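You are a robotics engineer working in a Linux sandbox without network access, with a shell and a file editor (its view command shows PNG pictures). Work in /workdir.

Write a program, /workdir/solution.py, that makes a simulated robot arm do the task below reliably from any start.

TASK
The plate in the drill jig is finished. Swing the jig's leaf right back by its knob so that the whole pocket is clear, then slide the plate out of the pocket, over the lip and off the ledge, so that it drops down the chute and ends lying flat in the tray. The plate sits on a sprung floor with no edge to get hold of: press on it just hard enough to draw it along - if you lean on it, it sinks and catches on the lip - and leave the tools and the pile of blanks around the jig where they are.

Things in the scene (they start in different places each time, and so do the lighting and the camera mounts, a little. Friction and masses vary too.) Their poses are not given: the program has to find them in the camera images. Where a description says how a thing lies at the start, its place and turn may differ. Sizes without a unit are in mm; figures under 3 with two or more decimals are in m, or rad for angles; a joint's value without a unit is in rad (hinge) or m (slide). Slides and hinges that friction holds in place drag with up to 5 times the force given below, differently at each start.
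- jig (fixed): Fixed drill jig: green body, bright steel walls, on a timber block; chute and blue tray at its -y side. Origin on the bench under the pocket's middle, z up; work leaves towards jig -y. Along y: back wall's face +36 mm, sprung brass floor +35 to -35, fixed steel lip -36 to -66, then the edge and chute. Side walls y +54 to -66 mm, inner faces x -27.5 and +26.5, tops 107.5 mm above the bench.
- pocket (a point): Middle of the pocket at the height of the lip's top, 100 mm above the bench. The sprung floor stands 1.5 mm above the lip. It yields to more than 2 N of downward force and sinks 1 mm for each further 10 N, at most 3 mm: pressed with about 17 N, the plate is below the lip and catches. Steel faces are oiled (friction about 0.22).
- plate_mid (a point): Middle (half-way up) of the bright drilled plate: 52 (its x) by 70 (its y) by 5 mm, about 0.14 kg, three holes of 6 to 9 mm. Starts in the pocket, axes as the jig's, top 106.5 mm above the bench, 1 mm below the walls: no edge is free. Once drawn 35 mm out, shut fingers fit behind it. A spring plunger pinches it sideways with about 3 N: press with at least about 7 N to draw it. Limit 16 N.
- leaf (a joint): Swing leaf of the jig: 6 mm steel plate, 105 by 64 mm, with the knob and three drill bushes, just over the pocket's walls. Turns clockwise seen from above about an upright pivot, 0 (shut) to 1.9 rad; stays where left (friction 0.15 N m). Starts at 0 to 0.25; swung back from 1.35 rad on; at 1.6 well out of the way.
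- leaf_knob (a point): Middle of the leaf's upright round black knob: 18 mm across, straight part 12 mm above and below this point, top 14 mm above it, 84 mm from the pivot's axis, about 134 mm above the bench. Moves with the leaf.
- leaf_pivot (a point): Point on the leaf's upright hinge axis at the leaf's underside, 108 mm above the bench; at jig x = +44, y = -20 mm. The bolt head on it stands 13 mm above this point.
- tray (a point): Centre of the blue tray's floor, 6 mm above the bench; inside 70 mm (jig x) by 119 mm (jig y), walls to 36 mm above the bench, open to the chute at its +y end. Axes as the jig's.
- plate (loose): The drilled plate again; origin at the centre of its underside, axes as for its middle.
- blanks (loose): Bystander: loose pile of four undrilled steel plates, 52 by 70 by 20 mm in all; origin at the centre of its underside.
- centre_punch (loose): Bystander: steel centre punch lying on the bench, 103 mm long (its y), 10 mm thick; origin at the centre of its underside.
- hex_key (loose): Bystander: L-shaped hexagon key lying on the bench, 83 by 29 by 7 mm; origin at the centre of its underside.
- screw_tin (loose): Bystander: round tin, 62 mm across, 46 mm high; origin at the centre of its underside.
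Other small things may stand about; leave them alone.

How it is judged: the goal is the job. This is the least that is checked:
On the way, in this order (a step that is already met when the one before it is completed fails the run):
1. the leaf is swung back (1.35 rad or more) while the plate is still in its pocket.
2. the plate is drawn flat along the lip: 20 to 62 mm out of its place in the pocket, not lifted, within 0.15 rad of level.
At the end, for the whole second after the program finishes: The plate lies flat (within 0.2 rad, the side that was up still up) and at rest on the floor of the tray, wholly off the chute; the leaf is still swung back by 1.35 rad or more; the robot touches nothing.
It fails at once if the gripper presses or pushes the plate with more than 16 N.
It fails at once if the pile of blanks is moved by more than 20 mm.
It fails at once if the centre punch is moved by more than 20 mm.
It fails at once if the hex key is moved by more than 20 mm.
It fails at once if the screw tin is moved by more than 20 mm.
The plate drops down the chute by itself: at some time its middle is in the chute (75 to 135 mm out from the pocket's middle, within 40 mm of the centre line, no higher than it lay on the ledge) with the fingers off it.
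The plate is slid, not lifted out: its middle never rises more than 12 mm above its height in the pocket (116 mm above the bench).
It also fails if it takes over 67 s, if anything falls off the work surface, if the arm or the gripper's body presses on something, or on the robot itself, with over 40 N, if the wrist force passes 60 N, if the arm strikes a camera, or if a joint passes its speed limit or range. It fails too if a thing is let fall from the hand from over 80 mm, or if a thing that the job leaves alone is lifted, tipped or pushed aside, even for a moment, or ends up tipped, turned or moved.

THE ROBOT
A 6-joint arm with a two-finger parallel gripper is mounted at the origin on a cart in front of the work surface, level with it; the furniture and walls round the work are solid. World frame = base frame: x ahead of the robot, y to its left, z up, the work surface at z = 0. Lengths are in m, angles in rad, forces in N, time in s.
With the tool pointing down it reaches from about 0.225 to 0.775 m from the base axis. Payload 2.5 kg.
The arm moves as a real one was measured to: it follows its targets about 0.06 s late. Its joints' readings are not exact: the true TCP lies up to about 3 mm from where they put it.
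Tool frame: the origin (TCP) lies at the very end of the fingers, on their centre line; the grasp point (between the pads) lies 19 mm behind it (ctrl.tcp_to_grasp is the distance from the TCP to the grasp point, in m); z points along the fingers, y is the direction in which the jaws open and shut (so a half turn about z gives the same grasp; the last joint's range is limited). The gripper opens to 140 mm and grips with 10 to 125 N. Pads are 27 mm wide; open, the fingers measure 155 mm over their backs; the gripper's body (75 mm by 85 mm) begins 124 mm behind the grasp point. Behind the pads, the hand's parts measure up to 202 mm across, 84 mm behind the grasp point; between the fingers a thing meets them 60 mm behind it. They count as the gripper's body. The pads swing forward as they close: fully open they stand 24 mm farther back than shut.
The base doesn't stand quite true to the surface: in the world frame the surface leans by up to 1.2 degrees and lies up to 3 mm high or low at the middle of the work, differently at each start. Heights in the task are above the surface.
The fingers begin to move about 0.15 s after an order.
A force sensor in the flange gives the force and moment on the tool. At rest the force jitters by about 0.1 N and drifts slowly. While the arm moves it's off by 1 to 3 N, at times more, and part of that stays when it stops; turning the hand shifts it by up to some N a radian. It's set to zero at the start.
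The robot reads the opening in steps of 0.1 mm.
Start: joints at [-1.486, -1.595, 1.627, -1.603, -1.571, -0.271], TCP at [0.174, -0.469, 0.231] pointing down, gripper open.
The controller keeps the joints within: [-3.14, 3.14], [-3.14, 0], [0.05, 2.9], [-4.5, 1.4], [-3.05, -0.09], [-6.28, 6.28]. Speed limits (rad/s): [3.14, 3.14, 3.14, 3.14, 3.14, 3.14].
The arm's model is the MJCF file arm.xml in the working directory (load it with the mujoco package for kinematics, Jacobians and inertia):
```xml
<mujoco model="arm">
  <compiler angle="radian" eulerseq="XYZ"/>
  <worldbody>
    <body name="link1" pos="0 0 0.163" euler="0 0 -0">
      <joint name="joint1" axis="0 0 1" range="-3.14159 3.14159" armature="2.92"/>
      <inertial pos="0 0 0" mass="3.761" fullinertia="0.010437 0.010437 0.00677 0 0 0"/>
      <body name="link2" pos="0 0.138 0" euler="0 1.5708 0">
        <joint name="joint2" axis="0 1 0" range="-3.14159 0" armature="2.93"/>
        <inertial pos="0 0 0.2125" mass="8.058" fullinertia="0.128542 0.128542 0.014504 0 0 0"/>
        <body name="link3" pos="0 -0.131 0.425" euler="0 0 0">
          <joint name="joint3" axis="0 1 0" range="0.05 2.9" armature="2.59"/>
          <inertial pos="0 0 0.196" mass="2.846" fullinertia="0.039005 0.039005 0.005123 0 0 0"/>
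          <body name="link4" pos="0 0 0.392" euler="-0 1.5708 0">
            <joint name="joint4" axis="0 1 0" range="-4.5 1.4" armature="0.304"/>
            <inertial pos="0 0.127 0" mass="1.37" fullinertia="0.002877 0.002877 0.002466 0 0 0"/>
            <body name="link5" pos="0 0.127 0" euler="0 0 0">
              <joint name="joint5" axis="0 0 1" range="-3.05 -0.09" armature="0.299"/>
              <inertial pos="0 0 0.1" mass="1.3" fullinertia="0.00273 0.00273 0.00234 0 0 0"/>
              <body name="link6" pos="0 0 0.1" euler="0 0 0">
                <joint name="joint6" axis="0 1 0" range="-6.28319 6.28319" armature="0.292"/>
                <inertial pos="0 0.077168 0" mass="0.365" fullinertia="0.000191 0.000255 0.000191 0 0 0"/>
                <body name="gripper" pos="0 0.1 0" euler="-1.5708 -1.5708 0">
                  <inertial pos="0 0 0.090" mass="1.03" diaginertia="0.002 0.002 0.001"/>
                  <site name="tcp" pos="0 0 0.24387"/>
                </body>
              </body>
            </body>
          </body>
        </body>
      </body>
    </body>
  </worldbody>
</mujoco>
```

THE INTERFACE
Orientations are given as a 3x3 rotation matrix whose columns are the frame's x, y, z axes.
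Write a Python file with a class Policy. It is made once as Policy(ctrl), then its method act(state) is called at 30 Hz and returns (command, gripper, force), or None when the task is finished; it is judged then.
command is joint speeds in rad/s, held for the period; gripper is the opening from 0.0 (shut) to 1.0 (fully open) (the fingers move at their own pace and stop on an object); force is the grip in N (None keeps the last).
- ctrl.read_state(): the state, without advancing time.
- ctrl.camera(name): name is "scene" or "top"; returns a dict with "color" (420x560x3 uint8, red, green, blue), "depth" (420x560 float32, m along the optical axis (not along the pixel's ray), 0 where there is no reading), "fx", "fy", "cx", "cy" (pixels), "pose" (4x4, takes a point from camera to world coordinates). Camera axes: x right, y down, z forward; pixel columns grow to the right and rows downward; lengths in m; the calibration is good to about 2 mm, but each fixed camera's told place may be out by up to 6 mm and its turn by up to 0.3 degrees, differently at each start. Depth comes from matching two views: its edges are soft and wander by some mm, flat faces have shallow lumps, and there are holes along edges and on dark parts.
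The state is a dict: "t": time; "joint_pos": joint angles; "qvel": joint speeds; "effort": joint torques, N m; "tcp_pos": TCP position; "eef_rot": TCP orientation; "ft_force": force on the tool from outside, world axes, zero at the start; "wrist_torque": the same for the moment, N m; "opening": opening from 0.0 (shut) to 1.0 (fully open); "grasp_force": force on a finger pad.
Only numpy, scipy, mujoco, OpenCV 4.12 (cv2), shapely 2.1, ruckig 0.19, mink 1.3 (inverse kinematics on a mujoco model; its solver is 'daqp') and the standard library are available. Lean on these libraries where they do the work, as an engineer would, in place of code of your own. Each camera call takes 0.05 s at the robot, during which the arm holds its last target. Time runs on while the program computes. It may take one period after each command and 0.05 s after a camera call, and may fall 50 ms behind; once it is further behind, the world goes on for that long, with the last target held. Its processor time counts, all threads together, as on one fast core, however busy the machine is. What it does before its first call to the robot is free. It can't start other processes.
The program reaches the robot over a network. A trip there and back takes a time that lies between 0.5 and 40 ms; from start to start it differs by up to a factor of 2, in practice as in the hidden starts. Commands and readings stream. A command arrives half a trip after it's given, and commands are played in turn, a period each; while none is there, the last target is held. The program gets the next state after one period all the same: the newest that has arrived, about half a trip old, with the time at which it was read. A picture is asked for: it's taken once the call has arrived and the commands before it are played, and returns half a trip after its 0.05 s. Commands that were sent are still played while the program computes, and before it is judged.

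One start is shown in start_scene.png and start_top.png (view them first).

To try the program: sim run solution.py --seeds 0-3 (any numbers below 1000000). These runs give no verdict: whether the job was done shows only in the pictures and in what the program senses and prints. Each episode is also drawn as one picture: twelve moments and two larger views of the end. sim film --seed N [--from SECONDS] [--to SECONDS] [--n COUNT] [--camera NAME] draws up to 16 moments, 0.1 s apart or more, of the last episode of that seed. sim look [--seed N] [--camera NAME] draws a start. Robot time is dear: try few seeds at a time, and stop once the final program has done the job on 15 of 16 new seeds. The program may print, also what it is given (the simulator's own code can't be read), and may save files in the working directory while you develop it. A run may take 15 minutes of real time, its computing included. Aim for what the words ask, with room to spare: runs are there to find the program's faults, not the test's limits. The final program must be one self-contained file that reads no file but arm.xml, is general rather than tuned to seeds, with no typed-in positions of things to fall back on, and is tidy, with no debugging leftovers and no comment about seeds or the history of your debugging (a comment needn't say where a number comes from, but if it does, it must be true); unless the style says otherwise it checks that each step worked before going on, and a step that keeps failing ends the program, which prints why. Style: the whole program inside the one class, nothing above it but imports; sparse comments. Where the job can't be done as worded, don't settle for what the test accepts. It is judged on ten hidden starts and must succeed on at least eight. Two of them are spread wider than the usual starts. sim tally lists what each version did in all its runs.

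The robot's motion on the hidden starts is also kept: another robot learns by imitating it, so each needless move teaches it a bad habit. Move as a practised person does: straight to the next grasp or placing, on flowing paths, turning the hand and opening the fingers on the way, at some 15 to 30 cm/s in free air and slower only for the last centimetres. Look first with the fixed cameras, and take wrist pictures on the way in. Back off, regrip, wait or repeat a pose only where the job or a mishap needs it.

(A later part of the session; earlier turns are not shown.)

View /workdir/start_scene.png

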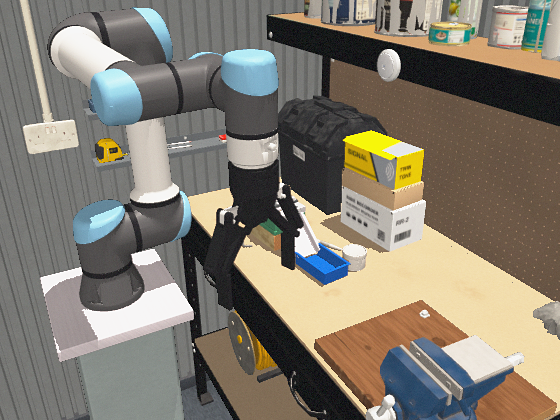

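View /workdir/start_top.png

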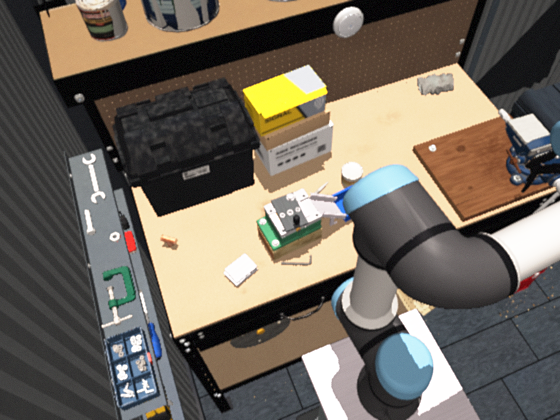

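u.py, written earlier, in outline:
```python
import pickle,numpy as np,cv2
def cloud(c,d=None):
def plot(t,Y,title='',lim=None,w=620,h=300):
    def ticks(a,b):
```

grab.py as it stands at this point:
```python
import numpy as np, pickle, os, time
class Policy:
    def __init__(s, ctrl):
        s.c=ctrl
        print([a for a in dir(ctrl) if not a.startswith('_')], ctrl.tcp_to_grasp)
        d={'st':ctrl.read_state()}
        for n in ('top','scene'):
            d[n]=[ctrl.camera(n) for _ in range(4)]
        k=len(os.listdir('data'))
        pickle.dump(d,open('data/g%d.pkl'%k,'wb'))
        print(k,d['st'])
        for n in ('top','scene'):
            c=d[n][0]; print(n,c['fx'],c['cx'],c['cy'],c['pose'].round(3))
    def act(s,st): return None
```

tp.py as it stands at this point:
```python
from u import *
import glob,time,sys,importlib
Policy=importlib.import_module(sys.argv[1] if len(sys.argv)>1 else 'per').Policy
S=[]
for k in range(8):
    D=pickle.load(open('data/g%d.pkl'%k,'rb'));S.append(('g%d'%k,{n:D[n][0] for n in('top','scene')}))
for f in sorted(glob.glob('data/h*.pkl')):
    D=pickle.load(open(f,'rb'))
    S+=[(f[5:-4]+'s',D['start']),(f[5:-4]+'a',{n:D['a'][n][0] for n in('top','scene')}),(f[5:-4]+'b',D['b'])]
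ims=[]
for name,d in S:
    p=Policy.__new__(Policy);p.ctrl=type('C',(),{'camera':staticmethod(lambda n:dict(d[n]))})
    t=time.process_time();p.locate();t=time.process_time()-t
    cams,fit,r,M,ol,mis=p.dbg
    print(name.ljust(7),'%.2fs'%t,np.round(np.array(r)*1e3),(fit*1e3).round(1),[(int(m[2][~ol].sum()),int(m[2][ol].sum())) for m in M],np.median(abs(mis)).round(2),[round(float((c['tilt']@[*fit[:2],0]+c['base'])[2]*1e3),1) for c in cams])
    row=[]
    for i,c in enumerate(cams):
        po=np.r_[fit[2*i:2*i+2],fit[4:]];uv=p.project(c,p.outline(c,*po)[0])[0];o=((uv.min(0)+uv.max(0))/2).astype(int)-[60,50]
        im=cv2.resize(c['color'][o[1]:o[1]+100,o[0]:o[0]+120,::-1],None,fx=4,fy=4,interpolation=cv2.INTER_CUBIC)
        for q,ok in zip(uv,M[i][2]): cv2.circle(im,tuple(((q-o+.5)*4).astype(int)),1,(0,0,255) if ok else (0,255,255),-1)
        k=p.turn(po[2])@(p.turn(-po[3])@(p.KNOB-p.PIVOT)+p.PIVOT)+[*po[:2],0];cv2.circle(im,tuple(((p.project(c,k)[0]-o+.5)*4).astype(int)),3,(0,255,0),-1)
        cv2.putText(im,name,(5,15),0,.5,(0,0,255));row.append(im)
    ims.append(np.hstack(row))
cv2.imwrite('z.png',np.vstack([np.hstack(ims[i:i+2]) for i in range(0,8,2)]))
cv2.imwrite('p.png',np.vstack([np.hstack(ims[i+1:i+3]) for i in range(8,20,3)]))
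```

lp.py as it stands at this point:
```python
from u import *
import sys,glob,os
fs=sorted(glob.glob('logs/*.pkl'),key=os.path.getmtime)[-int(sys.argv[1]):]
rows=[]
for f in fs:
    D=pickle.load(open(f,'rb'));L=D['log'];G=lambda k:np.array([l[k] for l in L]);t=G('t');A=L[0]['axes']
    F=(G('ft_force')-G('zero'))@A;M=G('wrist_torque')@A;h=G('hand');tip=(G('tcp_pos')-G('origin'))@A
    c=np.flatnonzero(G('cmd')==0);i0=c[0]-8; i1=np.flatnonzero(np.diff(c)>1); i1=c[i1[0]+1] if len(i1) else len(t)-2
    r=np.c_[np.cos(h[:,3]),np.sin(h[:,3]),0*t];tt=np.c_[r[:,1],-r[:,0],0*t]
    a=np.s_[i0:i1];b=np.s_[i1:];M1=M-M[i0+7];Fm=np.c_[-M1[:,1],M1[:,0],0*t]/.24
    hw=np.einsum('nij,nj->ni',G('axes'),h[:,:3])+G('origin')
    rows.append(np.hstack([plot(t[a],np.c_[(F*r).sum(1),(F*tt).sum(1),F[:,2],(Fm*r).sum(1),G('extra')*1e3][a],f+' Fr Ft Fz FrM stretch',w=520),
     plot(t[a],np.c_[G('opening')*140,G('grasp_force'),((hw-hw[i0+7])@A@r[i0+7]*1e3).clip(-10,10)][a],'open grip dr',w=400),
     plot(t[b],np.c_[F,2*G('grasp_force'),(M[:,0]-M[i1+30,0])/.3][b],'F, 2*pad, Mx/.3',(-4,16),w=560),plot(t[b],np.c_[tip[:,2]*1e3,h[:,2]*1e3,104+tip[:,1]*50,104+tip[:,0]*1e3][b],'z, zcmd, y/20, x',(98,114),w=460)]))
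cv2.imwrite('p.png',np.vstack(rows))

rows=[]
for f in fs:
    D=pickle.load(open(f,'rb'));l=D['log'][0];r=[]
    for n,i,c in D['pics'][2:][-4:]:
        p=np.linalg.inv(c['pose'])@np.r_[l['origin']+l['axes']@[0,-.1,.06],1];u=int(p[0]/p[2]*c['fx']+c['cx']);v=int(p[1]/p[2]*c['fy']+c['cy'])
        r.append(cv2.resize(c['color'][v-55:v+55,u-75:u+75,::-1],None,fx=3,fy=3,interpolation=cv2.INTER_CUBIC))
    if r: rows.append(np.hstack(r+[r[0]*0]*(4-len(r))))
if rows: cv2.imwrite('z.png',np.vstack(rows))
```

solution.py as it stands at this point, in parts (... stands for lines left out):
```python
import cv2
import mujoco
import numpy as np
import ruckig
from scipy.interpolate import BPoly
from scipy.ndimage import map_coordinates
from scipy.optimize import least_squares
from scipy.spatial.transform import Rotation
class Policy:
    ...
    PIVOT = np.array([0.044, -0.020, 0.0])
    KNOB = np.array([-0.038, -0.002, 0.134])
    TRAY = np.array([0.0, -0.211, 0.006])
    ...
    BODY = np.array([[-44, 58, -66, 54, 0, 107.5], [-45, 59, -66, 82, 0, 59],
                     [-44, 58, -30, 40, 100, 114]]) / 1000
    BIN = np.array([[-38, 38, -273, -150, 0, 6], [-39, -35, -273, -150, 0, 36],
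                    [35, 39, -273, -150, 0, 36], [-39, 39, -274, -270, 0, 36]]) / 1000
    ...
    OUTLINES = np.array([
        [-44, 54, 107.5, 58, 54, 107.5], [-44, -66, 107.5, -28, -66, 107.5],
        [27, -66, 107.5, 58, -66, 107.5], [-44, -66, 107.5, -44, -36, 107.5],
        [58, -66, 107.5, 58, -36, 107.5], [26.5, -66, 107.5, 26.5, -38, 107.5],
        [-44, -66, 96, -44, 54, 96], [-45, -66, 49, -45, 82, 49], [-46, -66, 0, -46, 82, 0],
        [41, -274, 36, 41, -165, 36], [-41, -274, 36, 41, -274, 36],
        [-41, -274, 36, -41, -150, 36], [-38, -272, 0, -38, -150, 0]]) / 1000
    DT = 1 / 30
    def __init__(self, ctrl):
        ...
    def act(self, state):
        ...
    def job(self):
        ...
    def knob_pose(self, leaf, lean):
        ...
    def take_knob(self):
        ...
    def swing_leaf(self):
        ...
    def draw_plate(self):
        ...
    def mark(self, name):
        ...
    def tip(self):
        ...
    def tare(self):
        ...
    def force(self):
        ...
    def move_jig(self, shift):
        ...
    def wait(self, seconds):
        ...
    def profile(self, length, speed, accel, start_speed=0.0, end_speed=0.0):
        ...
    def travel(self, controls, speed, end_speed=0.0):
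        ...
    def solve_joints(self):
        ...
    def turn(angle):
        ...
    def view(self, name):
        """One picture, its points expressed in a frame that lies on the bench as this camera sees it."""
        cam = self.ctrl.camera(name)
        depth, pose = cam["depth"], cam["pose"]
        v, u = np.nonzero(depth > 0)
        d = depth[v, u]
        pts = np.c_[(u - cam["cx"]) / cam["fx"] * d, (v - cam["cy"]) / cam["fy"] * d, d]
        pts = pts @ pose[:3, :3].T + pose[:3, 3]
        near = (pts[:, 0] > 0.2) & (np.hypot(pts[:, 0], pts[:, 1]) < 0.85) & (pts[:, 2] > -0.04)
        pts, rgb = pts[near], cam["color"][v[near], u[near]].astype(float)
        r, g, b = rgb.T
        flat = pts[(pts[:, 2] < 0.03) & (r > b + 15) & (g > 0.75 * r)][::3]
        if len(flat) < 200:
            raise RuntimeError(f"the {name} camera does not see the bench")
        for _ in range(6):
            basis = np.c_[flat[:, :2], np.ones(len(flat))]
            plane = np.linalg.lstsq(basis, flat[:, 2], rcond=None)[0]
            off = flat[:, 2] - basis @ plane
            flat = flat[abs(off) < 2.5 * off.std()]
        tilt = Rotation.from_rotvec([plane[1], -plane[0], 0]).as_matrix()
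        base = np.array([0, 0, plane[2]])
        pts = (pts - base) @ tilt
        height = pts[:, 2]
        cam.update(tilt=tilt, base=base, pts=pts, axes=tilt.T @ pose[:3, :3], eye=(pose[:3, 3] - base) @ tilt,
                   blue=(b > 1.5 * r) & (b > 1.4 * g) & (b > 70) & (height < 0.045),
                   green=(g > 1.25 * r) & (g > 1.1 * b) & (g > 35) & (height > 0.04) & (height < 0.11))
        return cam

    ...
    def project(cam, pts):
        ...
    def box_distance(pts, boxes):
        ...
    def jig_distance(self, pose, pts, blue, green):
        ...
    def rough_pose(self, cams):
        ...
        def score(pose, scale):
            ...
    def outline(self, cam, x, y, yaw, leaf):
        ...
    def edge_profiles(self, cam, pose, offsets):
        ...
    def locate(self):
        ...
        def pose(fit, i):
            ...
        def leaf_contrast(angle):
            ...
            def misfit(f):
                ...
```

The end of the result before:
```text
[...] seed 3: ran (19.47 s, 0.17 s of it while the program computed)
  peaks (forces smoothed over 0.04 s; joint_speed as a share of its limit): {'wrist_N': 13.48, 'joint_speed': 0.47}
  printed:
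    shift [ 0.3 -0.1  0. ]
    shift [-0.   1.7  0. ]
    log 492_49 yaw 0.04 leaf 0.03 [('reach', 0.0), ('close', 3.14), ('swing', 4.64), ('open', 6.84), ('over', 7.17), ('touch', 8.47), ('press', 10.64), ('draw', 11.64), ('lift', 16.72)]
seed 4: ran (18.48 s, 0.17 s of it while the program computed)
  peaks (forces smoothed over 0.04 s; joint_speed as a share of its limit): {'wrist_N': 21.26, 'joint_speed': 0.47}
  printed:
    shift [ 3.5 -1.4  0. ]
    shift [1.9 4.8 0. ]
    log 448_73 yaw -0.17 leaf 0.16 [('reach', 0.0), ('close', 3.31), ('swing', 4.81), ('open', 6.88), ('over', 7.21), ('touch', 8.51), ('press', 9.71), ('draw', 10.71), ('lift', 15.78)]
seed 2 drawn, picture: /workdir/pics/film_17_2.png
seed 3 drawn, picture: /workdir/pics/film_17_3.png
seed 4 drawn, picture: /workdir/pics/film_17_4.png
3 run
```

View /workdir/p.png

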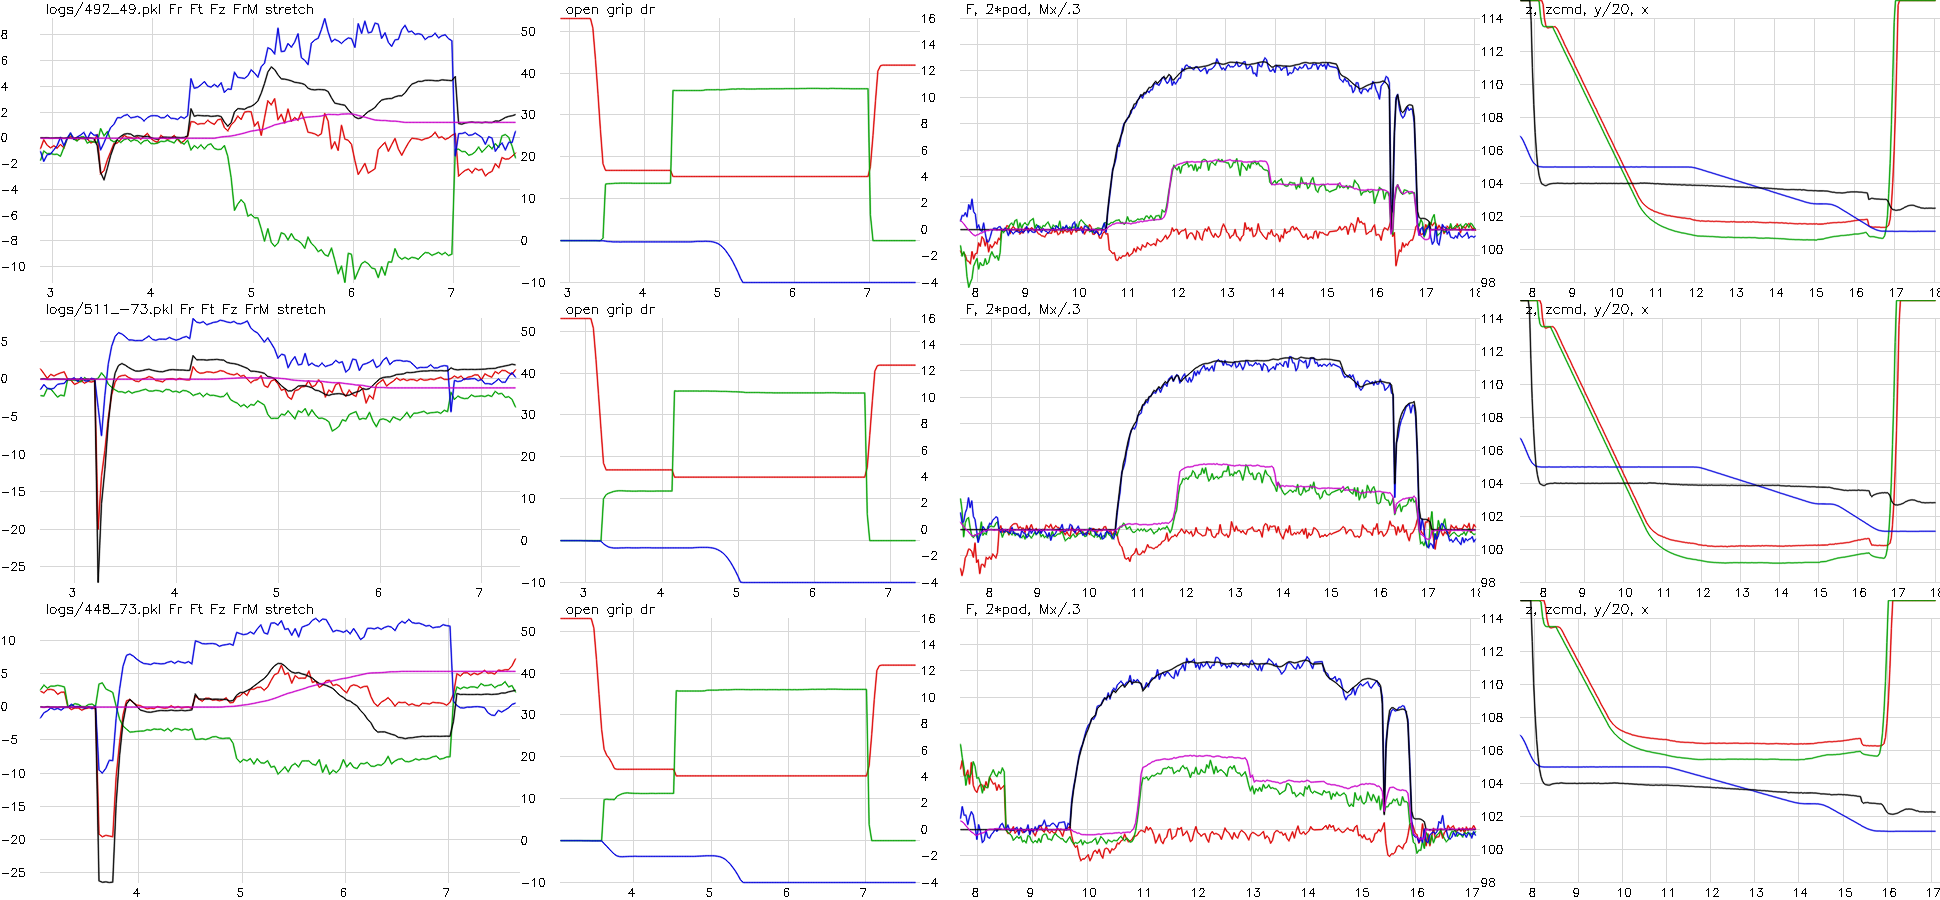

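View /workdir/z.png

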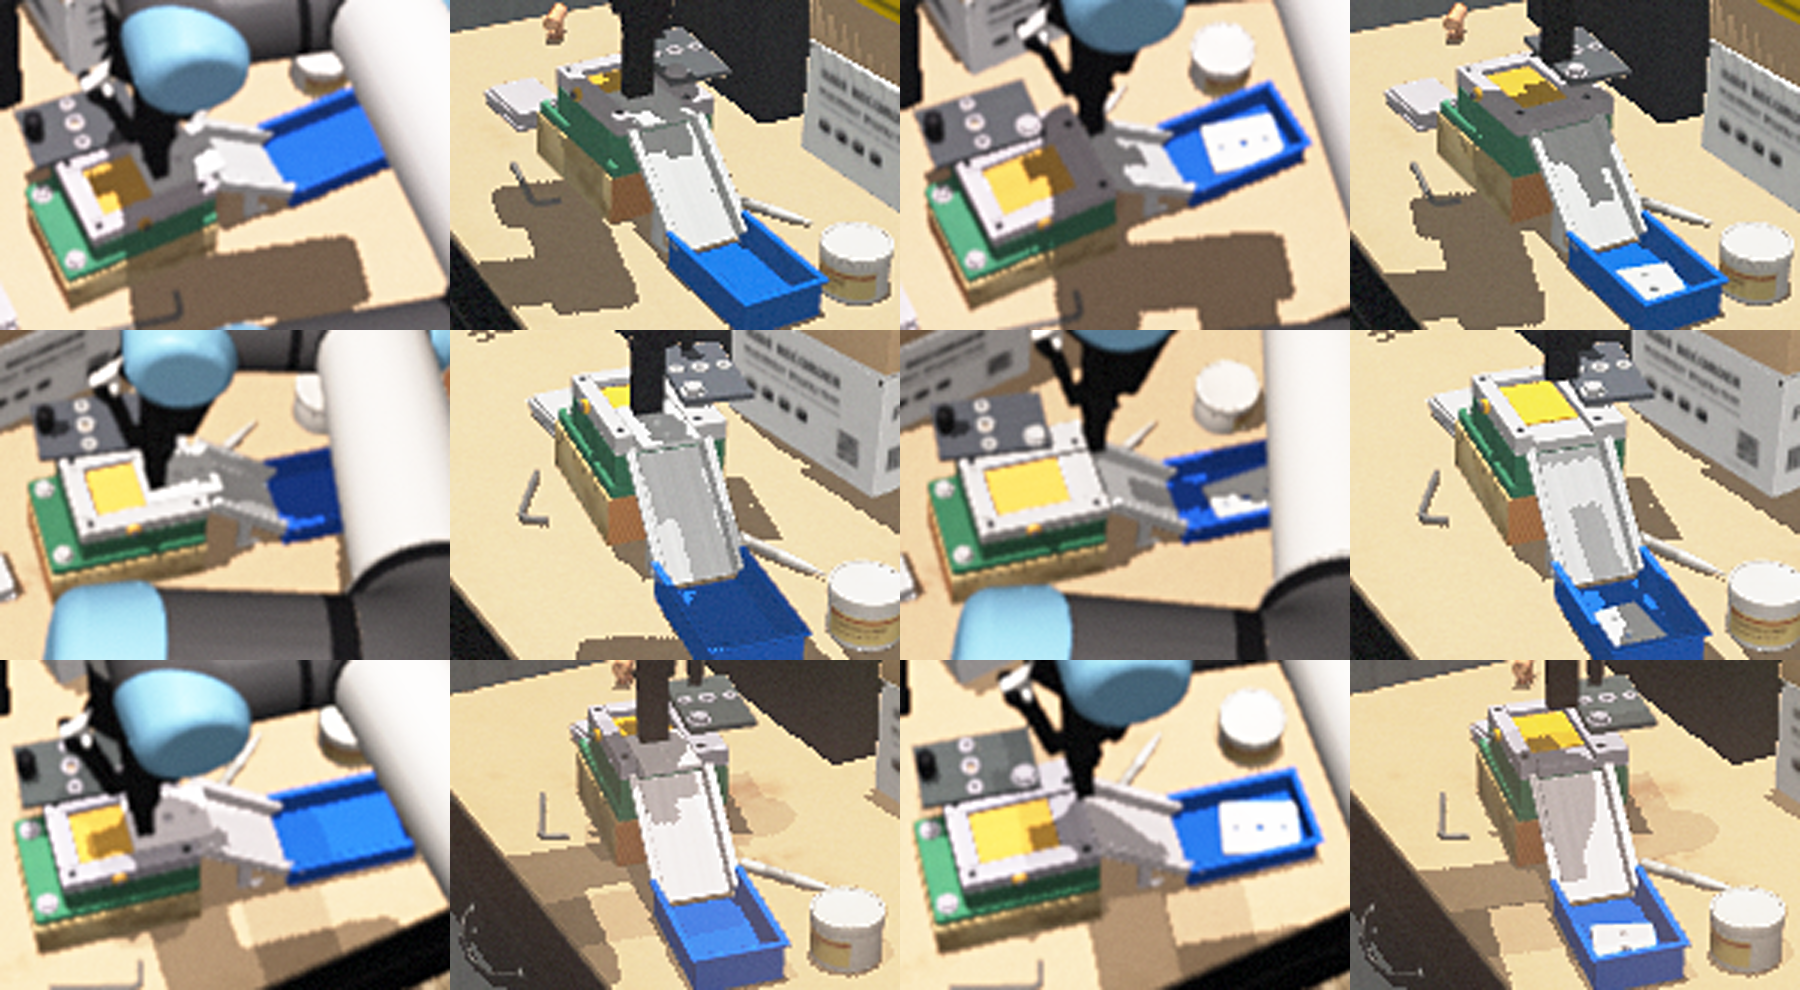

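```bash
cd /workdir; cat > solution.py <<'E'
import cv2
import mujoco
import numpy as np
import ruckig
from scipy.interpolate import BPoly
from scipy.ndimage import map_coordinates
from scipy.optimize import least_squares
from scipy.spatial.transform import Rotation


class Policy:
    """Finds the jig, swings its leaf back, and draws the plate off the ledge in one stroke.

    self.hand is the hand's target in the jig's frame: TCP position, then ZXY Euler
    angles (heading of the jaws' axis, lean about that axis, tilt across it).
    """

    DT = 1 / 30
    STROKE = 0.140
    DOWN = np.array([[0, 1, 0], [1, 0, 0], [0, 0, -1]])

    # The jig's shape, in its own frame.
    PIVOT = np.array([0.044, -0.020, 0.0])
    KNOB = np.array([-0.0376, 0.0, 0.0])
    KNOB_ARM = 0.084
    GRASP_HEIGHT = 0.128
    PLATE_TOP = 0.1065
    TRAY = np.array([0.0, -0.211, 0.0])
    # Boxes, as x, y and z ranges in mm.
    LEAF = np.array([[-46, 59, -32, 32, 108, 114]]) / 1000
    BODY = np.array([[-44, 58, -66, 54, 0, 107.5], [-45, 59, -66, 82, 0, 59],
                     [-44, 58, -30, 40, 100, 114]]) / 1000
    BIN = np.array([[-38, 38, -273, -150, 0, 6], [-39, -35, -273, -150, 0, 36],
                    [35, 39, -273, -150, 0, 36], [-39, 39, -274, -270, 0, 36]]) / 1000
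    CHUTE = np.array([[-35, 35, -118, 0, -5, 0]]) / 1000
    # Fingers, links, gripper body and wrist, in the frame of self.hand.
    HAND = np.array([[-35, 35, -15, 15, 0, 60], [-78, 78, -20, 20, 60, 143],
                     [-43, 43, -38, 38, 143, 244], [-50, 50, -50, 50, 244, 410]]) / 1000
    # Edges that show well in colour, as two end points in mm.
    OUTLINES = np.array([
        [-44, 54, 107.5, 58, 54, 107.5], [-44, -66, 107.5, -28, -66, 107.5],
        [27, -66, 107.5, 58, -66, 107.5], [-44, -66, 107.5, -44, -36, 107.5],
        [58, -66, 107.5, 58, -36, 107.5], [26.5, -66, 107.5, 26.5, -38, 107.5],
        [-44, -66, 96, -44, 54, 96], [-45, -66, 49, -45, 82, 49], [-46, -66, 0, -46, 82, 0],
        [41, -274, 36, 41, -165, 36], [-41, -274, 36, 41, -274, 36],
        [-41, -274, 36, -41, -150, 36], [-38, -272, 0, -38, -150, 0]]) / 1000

    def __init__(self, ctrl):
        self.model = mujoco.MjModel.from_xml_path("arm.xml")
        self.data = mujoco.MjData(self.model)
        self.ctrl = ctrl
        self.origin, self.axes = np.zeros(3), np.eye(3)
        self.force_zero = np.zeros(3)
        self.opening, self.grip = 1.0, 10.0
        self.surroundings = None
        self.script = self.job()

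    def act(self, state):
        self.state = state
        try:
            if np.linalg.norm(state["ft_force"]) > 45:
                raise RuntimeError("the hand has run into something")
            next(self.script)
        except StopIteration:
            return None
        except RuntimeError as reason:
            print("Stopped:", reason)
            return None
        speeds = (self.solve_joints() - self.joints) / self.DT
        speeds /= max(1.0, abs(speeds).max() / 2.6)
        self.joints = self.joints + speeds * self.DT
        return speeds, self.opening, self.grip

    # The job

    def job(self):
        self.joints = self.state["joint_pos"].copy()
        self.hand = self.as_pose(self.state["tcp_pos"], self.state["eef_rot"] @ self.DOWN)
        self.leaf = 0.15
        if not self.locate():
            # The arm's elbow and hand hide the jig: go on to straight ahead of the base.
            self.opening = 0.38
            yield from self.travel([np.r_[0.4, -0.05, 0.26, self.hand[3] - 0.5, 0, 0]], 0.3)
            yield from self.wait(0.1)
            if not self.locate():
                raise RuntimeError("the jig cannot be made out in the pictures")
        yield from self.open_leaf()
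        yield from self.unload_plate()
        print("The leaf is back and the plate is in the tray.")

    def open_leaf(self):
        end, lean = self.plan_swing()
        for _ in range(3):
            if (yield from self.take_knob(lean)):
                yield from self.swing_leaf(end)
            yield from self.let_go()
            if self.leaf > 1.45:
                return
            yield from self.travel([self.hand + [0, 0, 0.06, 0, 0, 0], self.hand + [0, -0.07, 0.1, 0, 0, 0]], 0.2)
            yield from self.wait(0.1)
            if not self.locate():
                raise RuntimeError("the knob was lost and the leaf cannot be made out")
        raise RuntimeError("the leaf would not swing back in three tries")

    def knob_pose(self, leaf, lean):
        """Jaws along the knob's radius, the hand leaning back from the way it swings."""
        arm = self.turn(-leaf) @ (self.KNOB - self.PIVOT)
        heading = np.arctan2(arm[1], arm[0]) % (2 * np.pi)
        tip = self.PIVOT + arm + self.turn(heading) @ [0, -0.008 * lean, self.GRASP_HEIGHT + 0.005 * lean]
        return np.r_[tip, heading, -lean, 0]

    def plan_swing(self):
        """The leaf's end angle and the least lean that keep clear of what stands behind the jig."""
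        pts = (self.surroundings - self.origin) @ self.axes
        pts = pts[(pts[:, 0] > 0.075) & (pts[:, 0] < 0.25) & (abs(pts[:, 1]) < 0.25) & (pts[:, 2] > 0.08)]
        pts = pts[(pts[:, 2] > 0.15) | (np.hypot(pts[:, 0], pts[:, 1]) > 0.115) & (pts[:, 0] > 0.09)]

        def gap(points, boxes):
            # The nearest few points may be stray depth readings.
            return np.sort(np.r_[self.box_distance(points, boxes), np.ones(16)])[15]

        def room(end, lean):
            pose = self.knob_pose(end, lean)
            hand = gap((pts - pose[:3]) @ Rotation.from_euler("ZXY", pose[3:]).as_matrix(), self.HAND)
            leaf = gap((pts - self.PIVOT) @ self.turn(-end) + self.PIVOT, self.LEAF)
            return min(hand - 0.025, leaf - 0.01, 0)

        plans = [(1.65, 0), (1.65, 0.1), (1.65, 0.2), (1.58, 0.2), (1.58, 0.3), (1.52, 0.3)]
        return max(plans, key=lambda plan: room(*plan))

    def take_knob(self, lean):
        goal = self.knob_pose(self.leaf, lean)
        above = goal + [0, 0, 0.06, 0, 0, 0]
        self.hand[3] = goal[3] + (self.hand[3] - goal[3] + np.pi) % (2 * np.pi) - np.pi
        self.opening = 0.38
        for _ in self.travel([above, above, goal], 0.3):
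            if self.pad_load() > 4 and self.state["opening"] > 0.3:
                return False
            yield
        self.opening, self.grip = 0.0, 10.0
        for _ in self.wait(0.2):
            self.tare()
            yield
        # The first finger to touch draws the hand onto the knob.
        outward, steady = self.turn(goal[3])[:, 0], 0
        for _ in self.wait(1.5):
            push, width = self.force() @ outward, self.state["opening"] * self.STROKE
            self.hand[:3] += (0.001 * push * outward + [0, 0, 0.0003 * self.force()[2]]) * self.DT
            steady = steady + 1 if self.holding() and width < 0.0185 and abs(push) < 3 else 0
            if steady == 3:
                self.shift_frame(np.r_[self.hand[:2] - goal[:2], 0])
                return True
            if width < 0.008:
                break
            yield
        return False

    def swing_leaf(self, end):
        """Follow the knob's arc, yielding along its radius; the path taken tells where the pivot truly is."""
        self.grip = 30.0
        start, first = self.hand.copy(), self.leaf
        stretch, rays, stretches = 0.0, [], []
        for swept in self.profile(max(end - first, 0.02), 1.4, 3.5):
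            force = self.force()
            if not self.holding() or np.linalg.norm(force) > 30:
                break
            stretch += 0.0008 * (force @ self.turn(self.hand[3])[:, 0]) * self.DT
            angle = swept - stretch * np.tan(swept / 2) / self.KNOB_ARM
            outward = self.turn(start[3] - angle)[:, 0]
            self.hand[:2] = (self.PIVOT + self.turn(-angle) @ (start[:3] - self.PIVOT) + stretch * outward)[:2]
            self.hand[2] += 0.0003 * force[2] * self.DT
            self.hand[3] = start[3] - angle
            self.leaf = first + swept
            rays.append(outward[:2])
            stretches.append(stretch)
            yield
        if self.leaf - first > 0.8:
            self.shift_frame(np.r_[np.linalg.lstsq(np.array(rays), np.array(stretches), rcond=None)[0], 0])

    def let_go(self):
        self.opening = 0.3
        for _ in self.wait(1.0):
            if self.state["opening"] > 0.2:
                return
            yield
        raise RuntimeError("the fingers did not open")

    def unload_plate(self):
        leave = [self.hand + np.r_[self.turn(self.hand[3]) @ [0, 0.03, 0.035], 0, 0, 0]]
        drawn, above, below = 0.0, 0.008, 0.012
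        for press in (13.0, 13.8, 13.8):
            yield from self.touch_plate(leave, 0.018 - drawn, above, below)
            yield from self.draw_plate(press)
            if self.plate_in_tray():
                return
            yield from self.wait(0.5)
            if self.plate_in_tray():
                return
            leave, drawn, above, below = [], self.floor_bared(), 0.003, 0.004
        raise RuntimeError("the plate has not reached the tray after three strokes")

    def touch_plate(self, leave, y, above, below):
        """Bring the rear fingertip down on the plate's rear end, searching between two heights."""
        goal = np.array([0, y, self.PLATE_TOP + above, np.pi / 2, 0, 0.06])
        for _ in self.travel(leave + [goal + [0, 0, 0.04, 0, 0, 0], goal], 0.2, end_speed=0.009):
            if np.linalg.norm(self.hand[:2] - goal[:2]) < 0.045:
                self.opening, self.grip = 0.0, 60.0
            if self.hand[2] < goal[2] + 0.005 and self.pad_load() > 0.4:
                break
            self.tare()
            yield
        while self.pad_load() < 0.4:
            if self.hand[2] < self.PLATE_TOP - below:
                yield from self.travel([self.hand + [0, 0, 0.04, 0, 0, 0]], 0.15)
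                raise RuntimeError("the plate is neither in the tray nor where it should lie in the jig")
            self.hand[2] -= 0.009 * self.DT
            self.tare()
            yield
        if leave:
            height = ((self.state["tcp_pos"] - self.origin) @ self.axes)[2]
            self.shift_frame(np.array([0, 0, height - self.PLATE_TOP]))

    def draw_plate(self, press):
        for _ in self.wait(2.0):
            if self.pad_load() > press - 1:
                break
            self.hold_press(press, 0.0006)
            yield
        start = self.hand[1]
        # Stop with the fingertip still over the ledge and the plate's middle well beyond it.
        for drawn in self.profile(start + 0.063, 0.03, 0.1, end_speed=0.03):
            self.hand[1] = start - drawn
            # Past the plunger a lighter press does.
            self.hold_press(np.interp(self.hand[1], [-0.037, -0.022], [8.0, press]), 0.0004)
            yield
        lift = [self.hand + [0, -0.003, 0, 0, 0, 0], self.hand + [0, -0.005, 0.045, 0, 0, 0]]
        yield from self.travel(lift, 0.15, start_speed=0.03)
        yield from self.wait(0.2)

    def hold_press(self, press, gain):
        self.hand[2] = max(self.hand[2] + gain * (self.pad_load() - press) * self.DT, self.PLATE_TOP - 0.0045)
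        self.hand[0] += 0.0006 * self.force()[0] * self.DT

    # Touch

    def tare(self):
        self.force_zero += 0.35 * (self.state["ft_force"] - self.force_zero)

    def force(self):
        return (self.state["ft_force"] - self.force_zero) @ self.axes

    def pad_load(self):
        """Load on both pads together; unlike the wrist's reading it is not upset by the arm's motion."""
        return 2 * self.state["grasp_force"]

    def holding(self):
        return self.state["opening"] * self.STROKE > 0.011 and self.state["grasp_force"] > 5

    # Motion

    @staticmethod
    def turn(angle):
        c, s = np.cos(angle), np.sin(angle)
        return np.array([[c, -s, 0], [s, c, 0], [0, 0, 1]])

    def as_pose(self, position, rotation):
        angles = Rotation.from_matrix(self.axes.T @ rotation).as_euler("ZXY")
        return np.r_[(position - self.origin) @ self.axes, angles]

    def hand_in_world(self):
        rotation = Rotation.from_euler("ZXY", self.hand[3:]).as_matrix()
        return self.origin + self.axes @ self.hand[:3], self.axes @ rotation

    def shift_frame(self, shift):
        self.origin = self.origin + self.axes @ shift
        self.hand[:3] -= shift

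    def wait(self, seconds):
        for _ in range(round(seconds / self.DT)):
            yield

    def profile(self, length, speed, accel, start_speed=0.0, end_speed=0.0):
        spec, path = ruckig.InputParameter(1), ruckig.Trajectory(1)
        spec.current_position, spec.current_velocity = [0.0], [start_speed]
        spec.target_position, spec.target_velocity = [length], [end_speed]
        spec.max_velocity, spec.max_acceleration, spec.max_jerk = [speed], [accel], [8 * accel]
        ruckig.Ruckig(1).calculate(spec, path)
        times = np.linspace(0, path.duration, int(path.duration / self.DT) + 2)[1:]
        return [path.at_time(t)[0][0] for t in times]

    def travel(self, controls, speed, start_speed=0.0, end_speed=0.0):
        """Move along the Bezier curve from the present pose through the given control poses."""
        curve = BPoly(np.array([self.hand, *controls])[:, None], [0, 1])(np.linspace(0, 1, 300))
        steps = np.linalg.norm(np.diff(curve, axis=0) * [1, 1, 1, 0.05, 0.2, 0.2], axis=1)
        run = np.r_[0, np.cumsum(steps)]
        for s in self.profile(run[-1], speed, 0.5, start_speed, end_speed):
            self.hand = np.array([np.interp(s, run, column) for column in curve.T])
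            yield

    def solve_joints(self):
        position, rotation = self.hand_in_world()
        data, jacobian = self.data, np.zeros((6, 6))
        data.qpos[:] = self.joints
        for _ in range(3):
            mujoco.mj_kinematics(self.model, data)
            mujoco.mj_comPos(self.model, data)
            mujoco.mj_jacSite(self.model, data, jacobian[:3], jacobian[3:], 0)
            twist = Rotation.from_matrix(rotation @ self.DOWN @ data.site_xmat[0].reshape(3, 3).T).as_rotvec()
            data.qpos += np.linalg.solve(jacobian, np.r_[position - data.site_xpos[0], twist])
        return data.qpos.copy()

    # Sight

    def locate(self):
        """Fit the jig and its leaf to both cameras; returns whether they were seen well enough."""
        cams = [self.view("top"), self.view("scene")]
        if self.surroundings is None:
            self.surroundings = np.concatenate([c["pts"] @ c["tilt"].T + c["base"] for c in cams])
        rough = self.rough_pose(cams)
        if rough is None or not self.fit_outlines(cams, rough):
            return False
        hand = self.hand_in_world()
        self.origin = np.mean([c["base"] + c["tilt"] @ [*c["jig"][:2], 0] for c in cams], axis=0)
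        # The bench lies nearer to z = 0 than the cameras can tell.
        self.origin[2] *= 0.3
        self.axes = Rotation.from_matrix([c["tilt"] for c in cams]).mean().as_matrix() @ self.turn(cams[0]["jig"][2])
        self.hand, self.leaf, self.cams = self.as_pose(*hand), cams[0]["jig"][3], cams
        return True

    def view(self, name):
        """A picture, with its points in a frame that lies on the bench as this camera sees it."""
        cam = dict(self.ctrl.camera(name), name=name)
        depth, pose = cam["depth"], cam["pose"]
        v, u = np.nonzero(depth > 0)
        d = depth[v, u]
        pts = np.c_[(u - cam["cx"]) / cam["fx"] * d, (v - cam["cy"]) / cam["fy"] * d, d]
        pts = pts @ pose[:3, :3].T + pose[:3, 3]
        near = (pts[:, 0] > 0.2) & (np.hypot(pts[:, 0], pts[:, 1]) < 0.85) & (pts[:, 2] > -0.04)
        pts = pts[near]
        r, g, b = cam["color"][v[near], u[near]].astype(float).T
        flat = pts[(pts[:, 2] < 0.03) & (r > b + 15) & (g > 0.75 * r)][::3]
        if len(flat) < 200:
            raise RuntimeError(f"the {name} camera does not see the bench")
        for _ in range(6):
            basis = np.c_[flat[:, :2], np.ones(len(flat))]
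            plane = np.linalg.lstsq(basis, flat[:, 2], rcond=None)[0]
            off = flat[:, 2] - basis @ plane
            flat = flat[abs(off) < 2.5 * off.std()]
        tilt = Rotation.from_rotvec([plane[1], -plane[0], 0]).as_matrix()
        base = np.array([0, 0, plane[2]])
        pts = (pts - base) @ tilt
        height = pts[:, 2]
        tone = cv2.GaussianBlur(np.log(cam["color"].astype(np.float32) + 25), (0, 0), 0.6)
        cam.update(
            tilt=tilt, base=base, pts=pts, axes=tilt.T @ pose[:3, :3], eye=(pose[:3, 3] - base) @ tilt,
            blue=(b > 1.5 * r) & (b > 1.4 * g) & (b > 70) & (height < 0.045),
            green=(g > 1.25 * r) & (g > 1.1 * b) & (g > 35) & (height > 0.04) & (height < 0.11),
            slope=[cv2.Sobel(tone, -1, *order, ksize=1, scale=0.5) for order in ((1, 0), (0, 1))],
            nearest=cv2.erode(np.where(depth > 0, depth, np.float32(9)), np.ones((9, 9))))
        return cam

    @staticmethod
    def project(cam, pts):
        p = (pts - cam["eye"]) @ cam["axes"]
        return p[..., :2] / p[..., 2:] * [cam["fx"], cam["fy"]] + [cam["cx"], cam["cy"]], p[..., 2]

    @staticmethod
    def box_distance(pts, boxes):
        q = np.maximum(boxes[:, 0::2] - pts[:, None], pts[:, None] - boxes[:, 1::2])
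        return (np.linalg.norm(np.maximum(q, 0), axis=2) + np.minimum(q.max(axis=2), 0)).min(axis=1)

    def jig_distance(self, pose, pts, blue, green):
        p = (pts - [pose[0], pose[1], 0]) @ self.turn(pose[2])
        body, tray = self.box_distance(p, self.BODY), self.box_distance(p, self.BIN)
        sloped = (p - [0, -0.068, 0.092]) @ Rotation.from_rotvec([0.66, 0, 0]).as_matrix()
        return np.where(blue, tray, np.where(green, body, np.minimum(body, self.box_distance(sloped, self.CHUTE))))

    def rough_pose(self, cams):
        """The jig's x, y and yaw from depth: start at the blue tray and try every heading."""
        pts, blue, green = (np.concatenate([c[k] for c in cams]) for k in ("pts", "blue", "green"))
        low = pts[blue & (pts[:, 2] < 0.03), :2]
        if len(low) < 40:
            return None
        low = low[::len(low) // 300 + 1]
        close = np.linalg.norm(low[:, None] - low, axis=2) < 0.09
        tray = low[close[close.sum(axis=1).argmax()]].mean(axis=0)
        keep = (blue | (pts[:, 2] > 0.045)) & (pts[:, 2] < 0.125)
        keep = np.flatnonzero(keep & (np.linalg.norm(pts[:, :2] - tray, axis=1) < 0.33))
        keep = keep[::len(keep) // 700 + 1]
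        data = pts[keep], blue[keep], green[keep]
        worth = 1 + 2 * blue[keep] + 4 * green[keep]
        poses = [np.r_[tray - (self.turn(a) @ self.TRAY)[:2], a] for a in np.arange(-np.pi, np.pi, 0.1)]
        pose = max(poses, key=lambda p: worth @ np.exp(-(self.jig_distance(p, *data) / 0.02) ** 2))
        for reach in (0.04, 0.015):
            inside = abs(self.jig_distance(pose, *data)) < reach
            if inside.sum() < 30:
                return None
            pose = least_squares(self.jig_distance, pose, args=[a[inside] for a in data], loss="cauchy",
                                 f_scale=reach / 4, x_scale=[1, 1, 8], max_nfev=10).x
        return pose

    def outline(self, cam, x, y, yaw, leaf):
        """Points on the jig's and the leaf's edges, the edges' directions, and which are the leaf's."""
        x0, x1, y0, y1, under, top = self.LEAF[0]
        from_behind = ((cam["eye"] - [x, y, 0]) @ self.turn(yaw - leaf))[1] > 0
        z0, z1 = (top, under) if from_behind else (under, top)
        sides = np.array([[x0, y0, z0], [x1, y0, z0], [x0, y1, z1], [x1, y1, z1]])
        sides = (sides - self.PIVOT) @ self.turn(-leaf).T + self.PIVOT
        ends = np.r_[self.OUTLINES.reshape(-1, 3), sides] @ self.turn(yaw).T + [x, y, 0]
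        length = np.linalg.norm(self.OUTLINES[:, 3:] - self.OUTLINES[:, :3], axis=1)
        counts = np.r_[np.round(length / 0.0061).astype(int), 20, 20]
        line = np.repeat(np.arange(len(counts)), counts)
        share = (np.arange(len(line)) - (np.cumsum(counts) - counts)[line] + 0.5) / counts[line]
        along = (ends[1::2] - ends[::2])[line]
        return ends[::2][line] + along * share[:, None], along, line >= len(self.OUTLINES)

    def edge_contrast(self, cam, pose, offsets):
        """Contrast across each edge point at the given pixel offsets; zero where the arm hides it."""
        pts, along, on_leaf = self.outline(cam, *pose)
        uv, depth = self.project(cam, pts)
        normal = (self.project(cam, pts + 0.01 * along)[0] - uv)[:, ::-1] * [1, -1]
        normal /= np.linalg.norm(normal, axis=1, keepdims=True)
        seen = map_coordinates(cam["nearest"], uv.T[::-1], order=0) > depth - 0.09
        spots = (uv[:, None] + normal[:, None] * offsets[:, None]).astype(np.float32)
        gx, gy = (cv2.remap(g, spots, None, cv2.INTER_CUBIC) for g in cam["slope"])
        contrast = np.linalg.norm(gx * normal[:, :1, None] + gy * normal[:, 1:, None], axis=2)
        return contrast * seen[:, None], uv, normal, on_leaf

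    def best_shift(self, cam, pose):
        contrast, uv, normal, on_leaf = self.edge_contrast(cam, pose, np.linspace(-8, 8, 65))
        shifts = np.mgrid[-12:12.1:1.5, -12:12.1:1.5, 0:1].reshape(3, -1).T / 1000
        moved = self.project(cam, self.outline(cam, *pose)[0] + shifts[:, None])[0]
        index = np.clip(np.round((((moved - uv) * normal).sum(axis=2) + 8) * 4), 0, 64).astype(int)
        gain = np.sqrt(contrast[np.arange(len(uv)), index])[:, ~on_leaf].sum(axis=1)
        return shifts[(gain * np.exp(-1000 * (shifts ** 2).sum(axis=1))).argmax(), :2]

    def match_edges(self, cam, pose, window):
        offsets = np.linspace(-1.5, 1.5, 31) * window
        contrast, uv, normal, on_leaf = self.edge_contrast(cam, pose, offsets)
        middle, offsets = contrast[:, 1:-1], offsets[1:-1]
        peak = (middle >= contrast[:, :-2]) & (middle > contrast[:, 2:])
        strength = middle * peak * np.exp(-0.5 * (offsets / window) ** 2)
        return uv + normal * offsets[strength.argmax(axis=1), None], normal, strength.max(axis=1) > 0.08, on_leaf

    def fit_outlines(self, cams, rough):
        """Refine on colour edges. Each camera gets its own x and y, as their mounts are not exact."""
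        guess = np.r_[rough, self.leaf]
        fit = np.r_[np.concatenate([rough[:2] + self.best_shift(c, guess) for c in cams]), guess[2:]]

        def views(f):
            return [(c, np.r_[f[2 * i:2 * i + 2], f[4:]]) for i, c in enumerate(cams)]

        def leaf_contrast(angle):
            found = [self.edge_contrast(c, p, np.zeros(1)) for c, p in views(np.r_[fit[:5], angle])]
            return sum(np.sqrt(contrast[on_leaf]).sum() for contrast, _, _, on_leaf in found)

        def errors(f):
            return [((self.project(c, self.outline(c, *p)[0])[0] - target) * normal).sum(axis=1) * found
                    for (c, p), (target, normal, found, _) in zip(views(f), matches)]

        def misfit(f):
            return np.concatenate(errors(f) + [(f[:2] - f[2:4]) * 50, [f[5] - self.leaf]])

        for window in (2.0, 1.5, 1.0):
            if window > 1:
                fit[5] = max(np.arange(max(self.leaf - 0.3, 0), self.leaf + 0.25, 0.02), key=leaf_contrast)
            matches = [self.match_edges(c, p, window) for c, p in views(fit)]
            fit = least_squares(misfit, fit, loss="soft_l1", f_scale=0.4, x_scale=[1, 1, 1, 1, 8, 12], max_nfev=6).x
        for cam, pose in views(fit):
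            cam["jig"] = pose
        good = np.array([found & (abs(e) < 0.6) for e, (_, _, found, _) in zip(errors(fit), matches)])
        on_leaf = matches[0][3]
        on_body, (leaf_top, leaf_scene) = good[:, ~on_leaf].sum(axis=1), good[:, on_leaf].sum(axis=1)
        agreed = np.linalg.norm(fit[:2] - fit[2:4]) < 0.025
        return agreed and on_body.min() >= 25 and on_body.sum() >= 100 and (leaf_top >= 12 or leaf_scene >= 28)

    def colours(self, cam, xs, ys, z):
        """Red, green and blue in a fresh picture at a grid of jig points, a row for each y."""
        x, y, yaw, _ = cam["jig"]
        pts = np.stack(np.broadcast_arrays(xs, ys[:, None], z), axis=2) @ self.turn(yaw).T + [x, y, 0]
        spots = self.project(cam, pts)[0].astype(np.float32)
        rgb = cv2.remap(self.ctrl.camera(cam["name"])["color"], spots, None, cv2.INTER_LINEAR)
        return rgb.astype(float).transpose(2, 0, 1)

    def plate_in_tray(self):
        # Wherever the plate lies in the tray, it covers this patch.
        r, _, b = self.colours(self.cams[1], np.linspace(0, 0.014, 5), np.linspace(-0.216, -0.204, 5), 0.011)
        return np.mean((b < 1.3 * r) & (r > 50)) > 0.6

    def floor_bared(self):
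        """How far the plate has been drawn, from the brass floor that shows behind it."""
        lengths = []
        for cam in self.cams:
            r, g, b = self.colours(cam, np.linspace(-0.008, 0.02, 8), np.linspace(-0.0345, 0.0345, 70), 0.1015)
            brass = np.mean((b < 0.62 * r) & (g > 0.55 * r) & (r > 60), axis=1) > 0.6
            lengths.append(0.070 - 0.001 * brass.argmax() if brass.sum() > 2 else 0.0)
        return max(lengths)
E
cat > tp2.py <<'E'
from u import *
import glob,time,sys
src=open('solution.py').read().replace("        agreed =","        self.dbg=(on_body,leaf_top,leaf_scene,fit)\n        agreed =")
ns={};exec(src,ns);Policy=ns['Policy']
S=[]
for k in range(8):
    D=pickle.load(open('data/g%d.pkl'%k,'rb'));S.append(('g%d'%k,{n:D[n][0] for n in('top','scene')}))
for f in sorted(glob.glob('data/h*.pkl')):
    D=pickle.load(open(f,'rb'));S+=[(f[5:-4]+'a',{n:D['a'][n][0] for n in('top','scene')})]
def mk(d):
    p=Policy(type('C',(),{'camera':staticmethod(lambda n:dict(d[n]))}));p.hand=np.zeros(6);p.leaf=.15;return p
if __name__=='__main__':
  for name,d in S:
    p=mk(d);t=time.process_time();ok=p.locate();pl=p.plan_swing();t=time.process_time()-t
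    c=p.cams[0];po=c['jig'];k=p.turn(po[2])@(p.turn(-po[3])@(p.KNOB-p.PIVOT)+p.PIVOT)+[*po[:2],.134];uv=p.project(c,k)[0]
    u,v=np.round(uv).astype(int);w=c['color'][v-5:v+6,u-6:u+7].astype(float).sum(2);w=np.clip(np.percentile(w,5)+40-w,0,20);cu=(w.sum(0)*np.arange(u-6,u+7)).sum()/w.sum()
    print(name,ok,'%.2f'%t,p.dbg[:3],(p.dbg[3]*1e3).round(1),pl,'knob du %.2f'%(cu-uv[0]),p.plate_in_tray(),p.floor_bared())
    if name[0]=='g':
      o=p.origin.copy();out=[]
      for dx,dy in((.02,0),(.04,0),(.02,.08),(.04,.08)): p.origin=o+[dx,dy,0];out.append(p.plan_swing())
      print('     ',out)
  for f in glob.glob('logs/*.pkl'):
    D=pickle.load(open(f,'rb'));d={n:c for n,i,c in D['pics'][:2]};p=mk(d);p.locate()
    for j in range(2,len(D['pics'])-1,2):
        d.update({n:c for n,i,c in D['pics'][j:j+2]});print(f,j,p.plate_in_tray(),p.floor_bared())
E
OMP_NUM_THREADS=1 python tp2.py
```

```text
g0 True 0.63 (array([84, 97]), np.int64(37), np.int64(23)) [ 544.2  -23.6  537.8  -28.4 -215.8  228. ] (1.52, 0.3) knob du 0.81 False 0.0
      [(1.52, 0.3), (1.52, 0.3), (1.52, 0.3), (1.52, 0.3)]
g1 True 0.70 (array([ 84, 108]), np.int64(37), np.int64(2)) [493.2  48.5 491.8  50.7  44.8  32.5] (1.65, 0) knob du 0.72 False 0.0
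      [(1.65, 0.1), (1.58, 0.2), (1.65, 0.1), (1.58, 0.2)]
g2 True 0.66 (array([92, 80]), np.int64(36), np.int64(17)) [492.8  21.3 501.9  14.2 195.1  12.3] (1.65, 0) knob du 0.84 False 0.0
      [(1.65, 0), (1.65, 0.1), (1.65, 0), (1.65, 0.1)]
g3 True 0.64 (array([82, 51]), np.int64(39), np.int64(0)) [ 449.3   72.9  446.2   71.9 -172.3  161.6] (1.65, 0) knob du 1.31 True 0.0
      [(1.65, 0), (1.65, 0.1), (1.65, 0), (1.65, 0.1)]
g4 True 0.59 (array([ 58, 105]), np.int64(23), np.int64(27)) [ 512.2  -73.9  508.8  -72.6 -177.3  155.5] (1.65, 0.1) knob du 0.98 False 0.0
      [(1.65, 0.2), (1.52, 0.3), (1.52, 0.3), (1.52, 0.3)]
g5 True 0.61 (array([ 48, 127]), np.int64(13), np.int64(11)) [456.9 -76.3 457.7 -79.8 -85.1 229.7] (1.65, 0) knob du -1.94 False 0.0
      [(1.65, 0), (1.65, 0.1), (1.65, 0), (1.65, 0.1)]
g6 True 0.58 (array([ 72, 102]), np.int64(29), np.int64(17)) [479.9 -38.7 479.6 -38.6 -45.1  39.8] (1.65, 0) knob du 0.82 False 0.0
      [(1.65, 0.1), (1.58, 0.2), (1.65, 0), (1.58, 0.2)]
g7 True 0.60 (array([ 83, 106]), np.int64(37), np.int64(6)) [ 530.8   22.6  525.5   21.7 -118.6  118.1] (1.58, 0.3) knob du 0.69 False 0.0
      [(1.52, 0.3), (1.52, 0.3), (1.52, 0.3), (1.52, 0.3)]
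h3752a True 0.64 (array([ 71, 150]), np.int64(33), np.int64(35)) [ 511.9  -74.1  508.2  -72.5 -173.   159.3] (1.65, 0.1) knob du 0.83 False 0.0
h611a True 0.64 (array([121, 140]), np.int64(38), np.int64(35)) [493.2  48.7 491.8  50.7  43.4  32.7] (1.65, 0.2) knob du 0.80 False 0.0
h6822a True 0.62 (array([ 74, 152]), np.int64(26), np.int64(38)) [455.7 -76.7 457.7 -79.7 -85.5 253.3] (1.65, 0) knob du 0.46 False 0.0
h7710a True 0.63 (array([103, 143]), np.int64(39), np.int64(37)) [ 448.8   73.4  446.6   71.6 -176.3  153.9] (1.65, 0.2) knob du 1.25 False 0.0
logs/492_49.pkl 2 False 0.04700000000000001
logs/492_49.pkl 4 True 0.07
logs/448_73.pkl 2 False 0.046000000000000006
logs/448_73.pkl 4 True 0.07
logs/511_-73.pkl 2 False 0.046000000000000006
logs/511_-73.pkl 4 True 0.07
```

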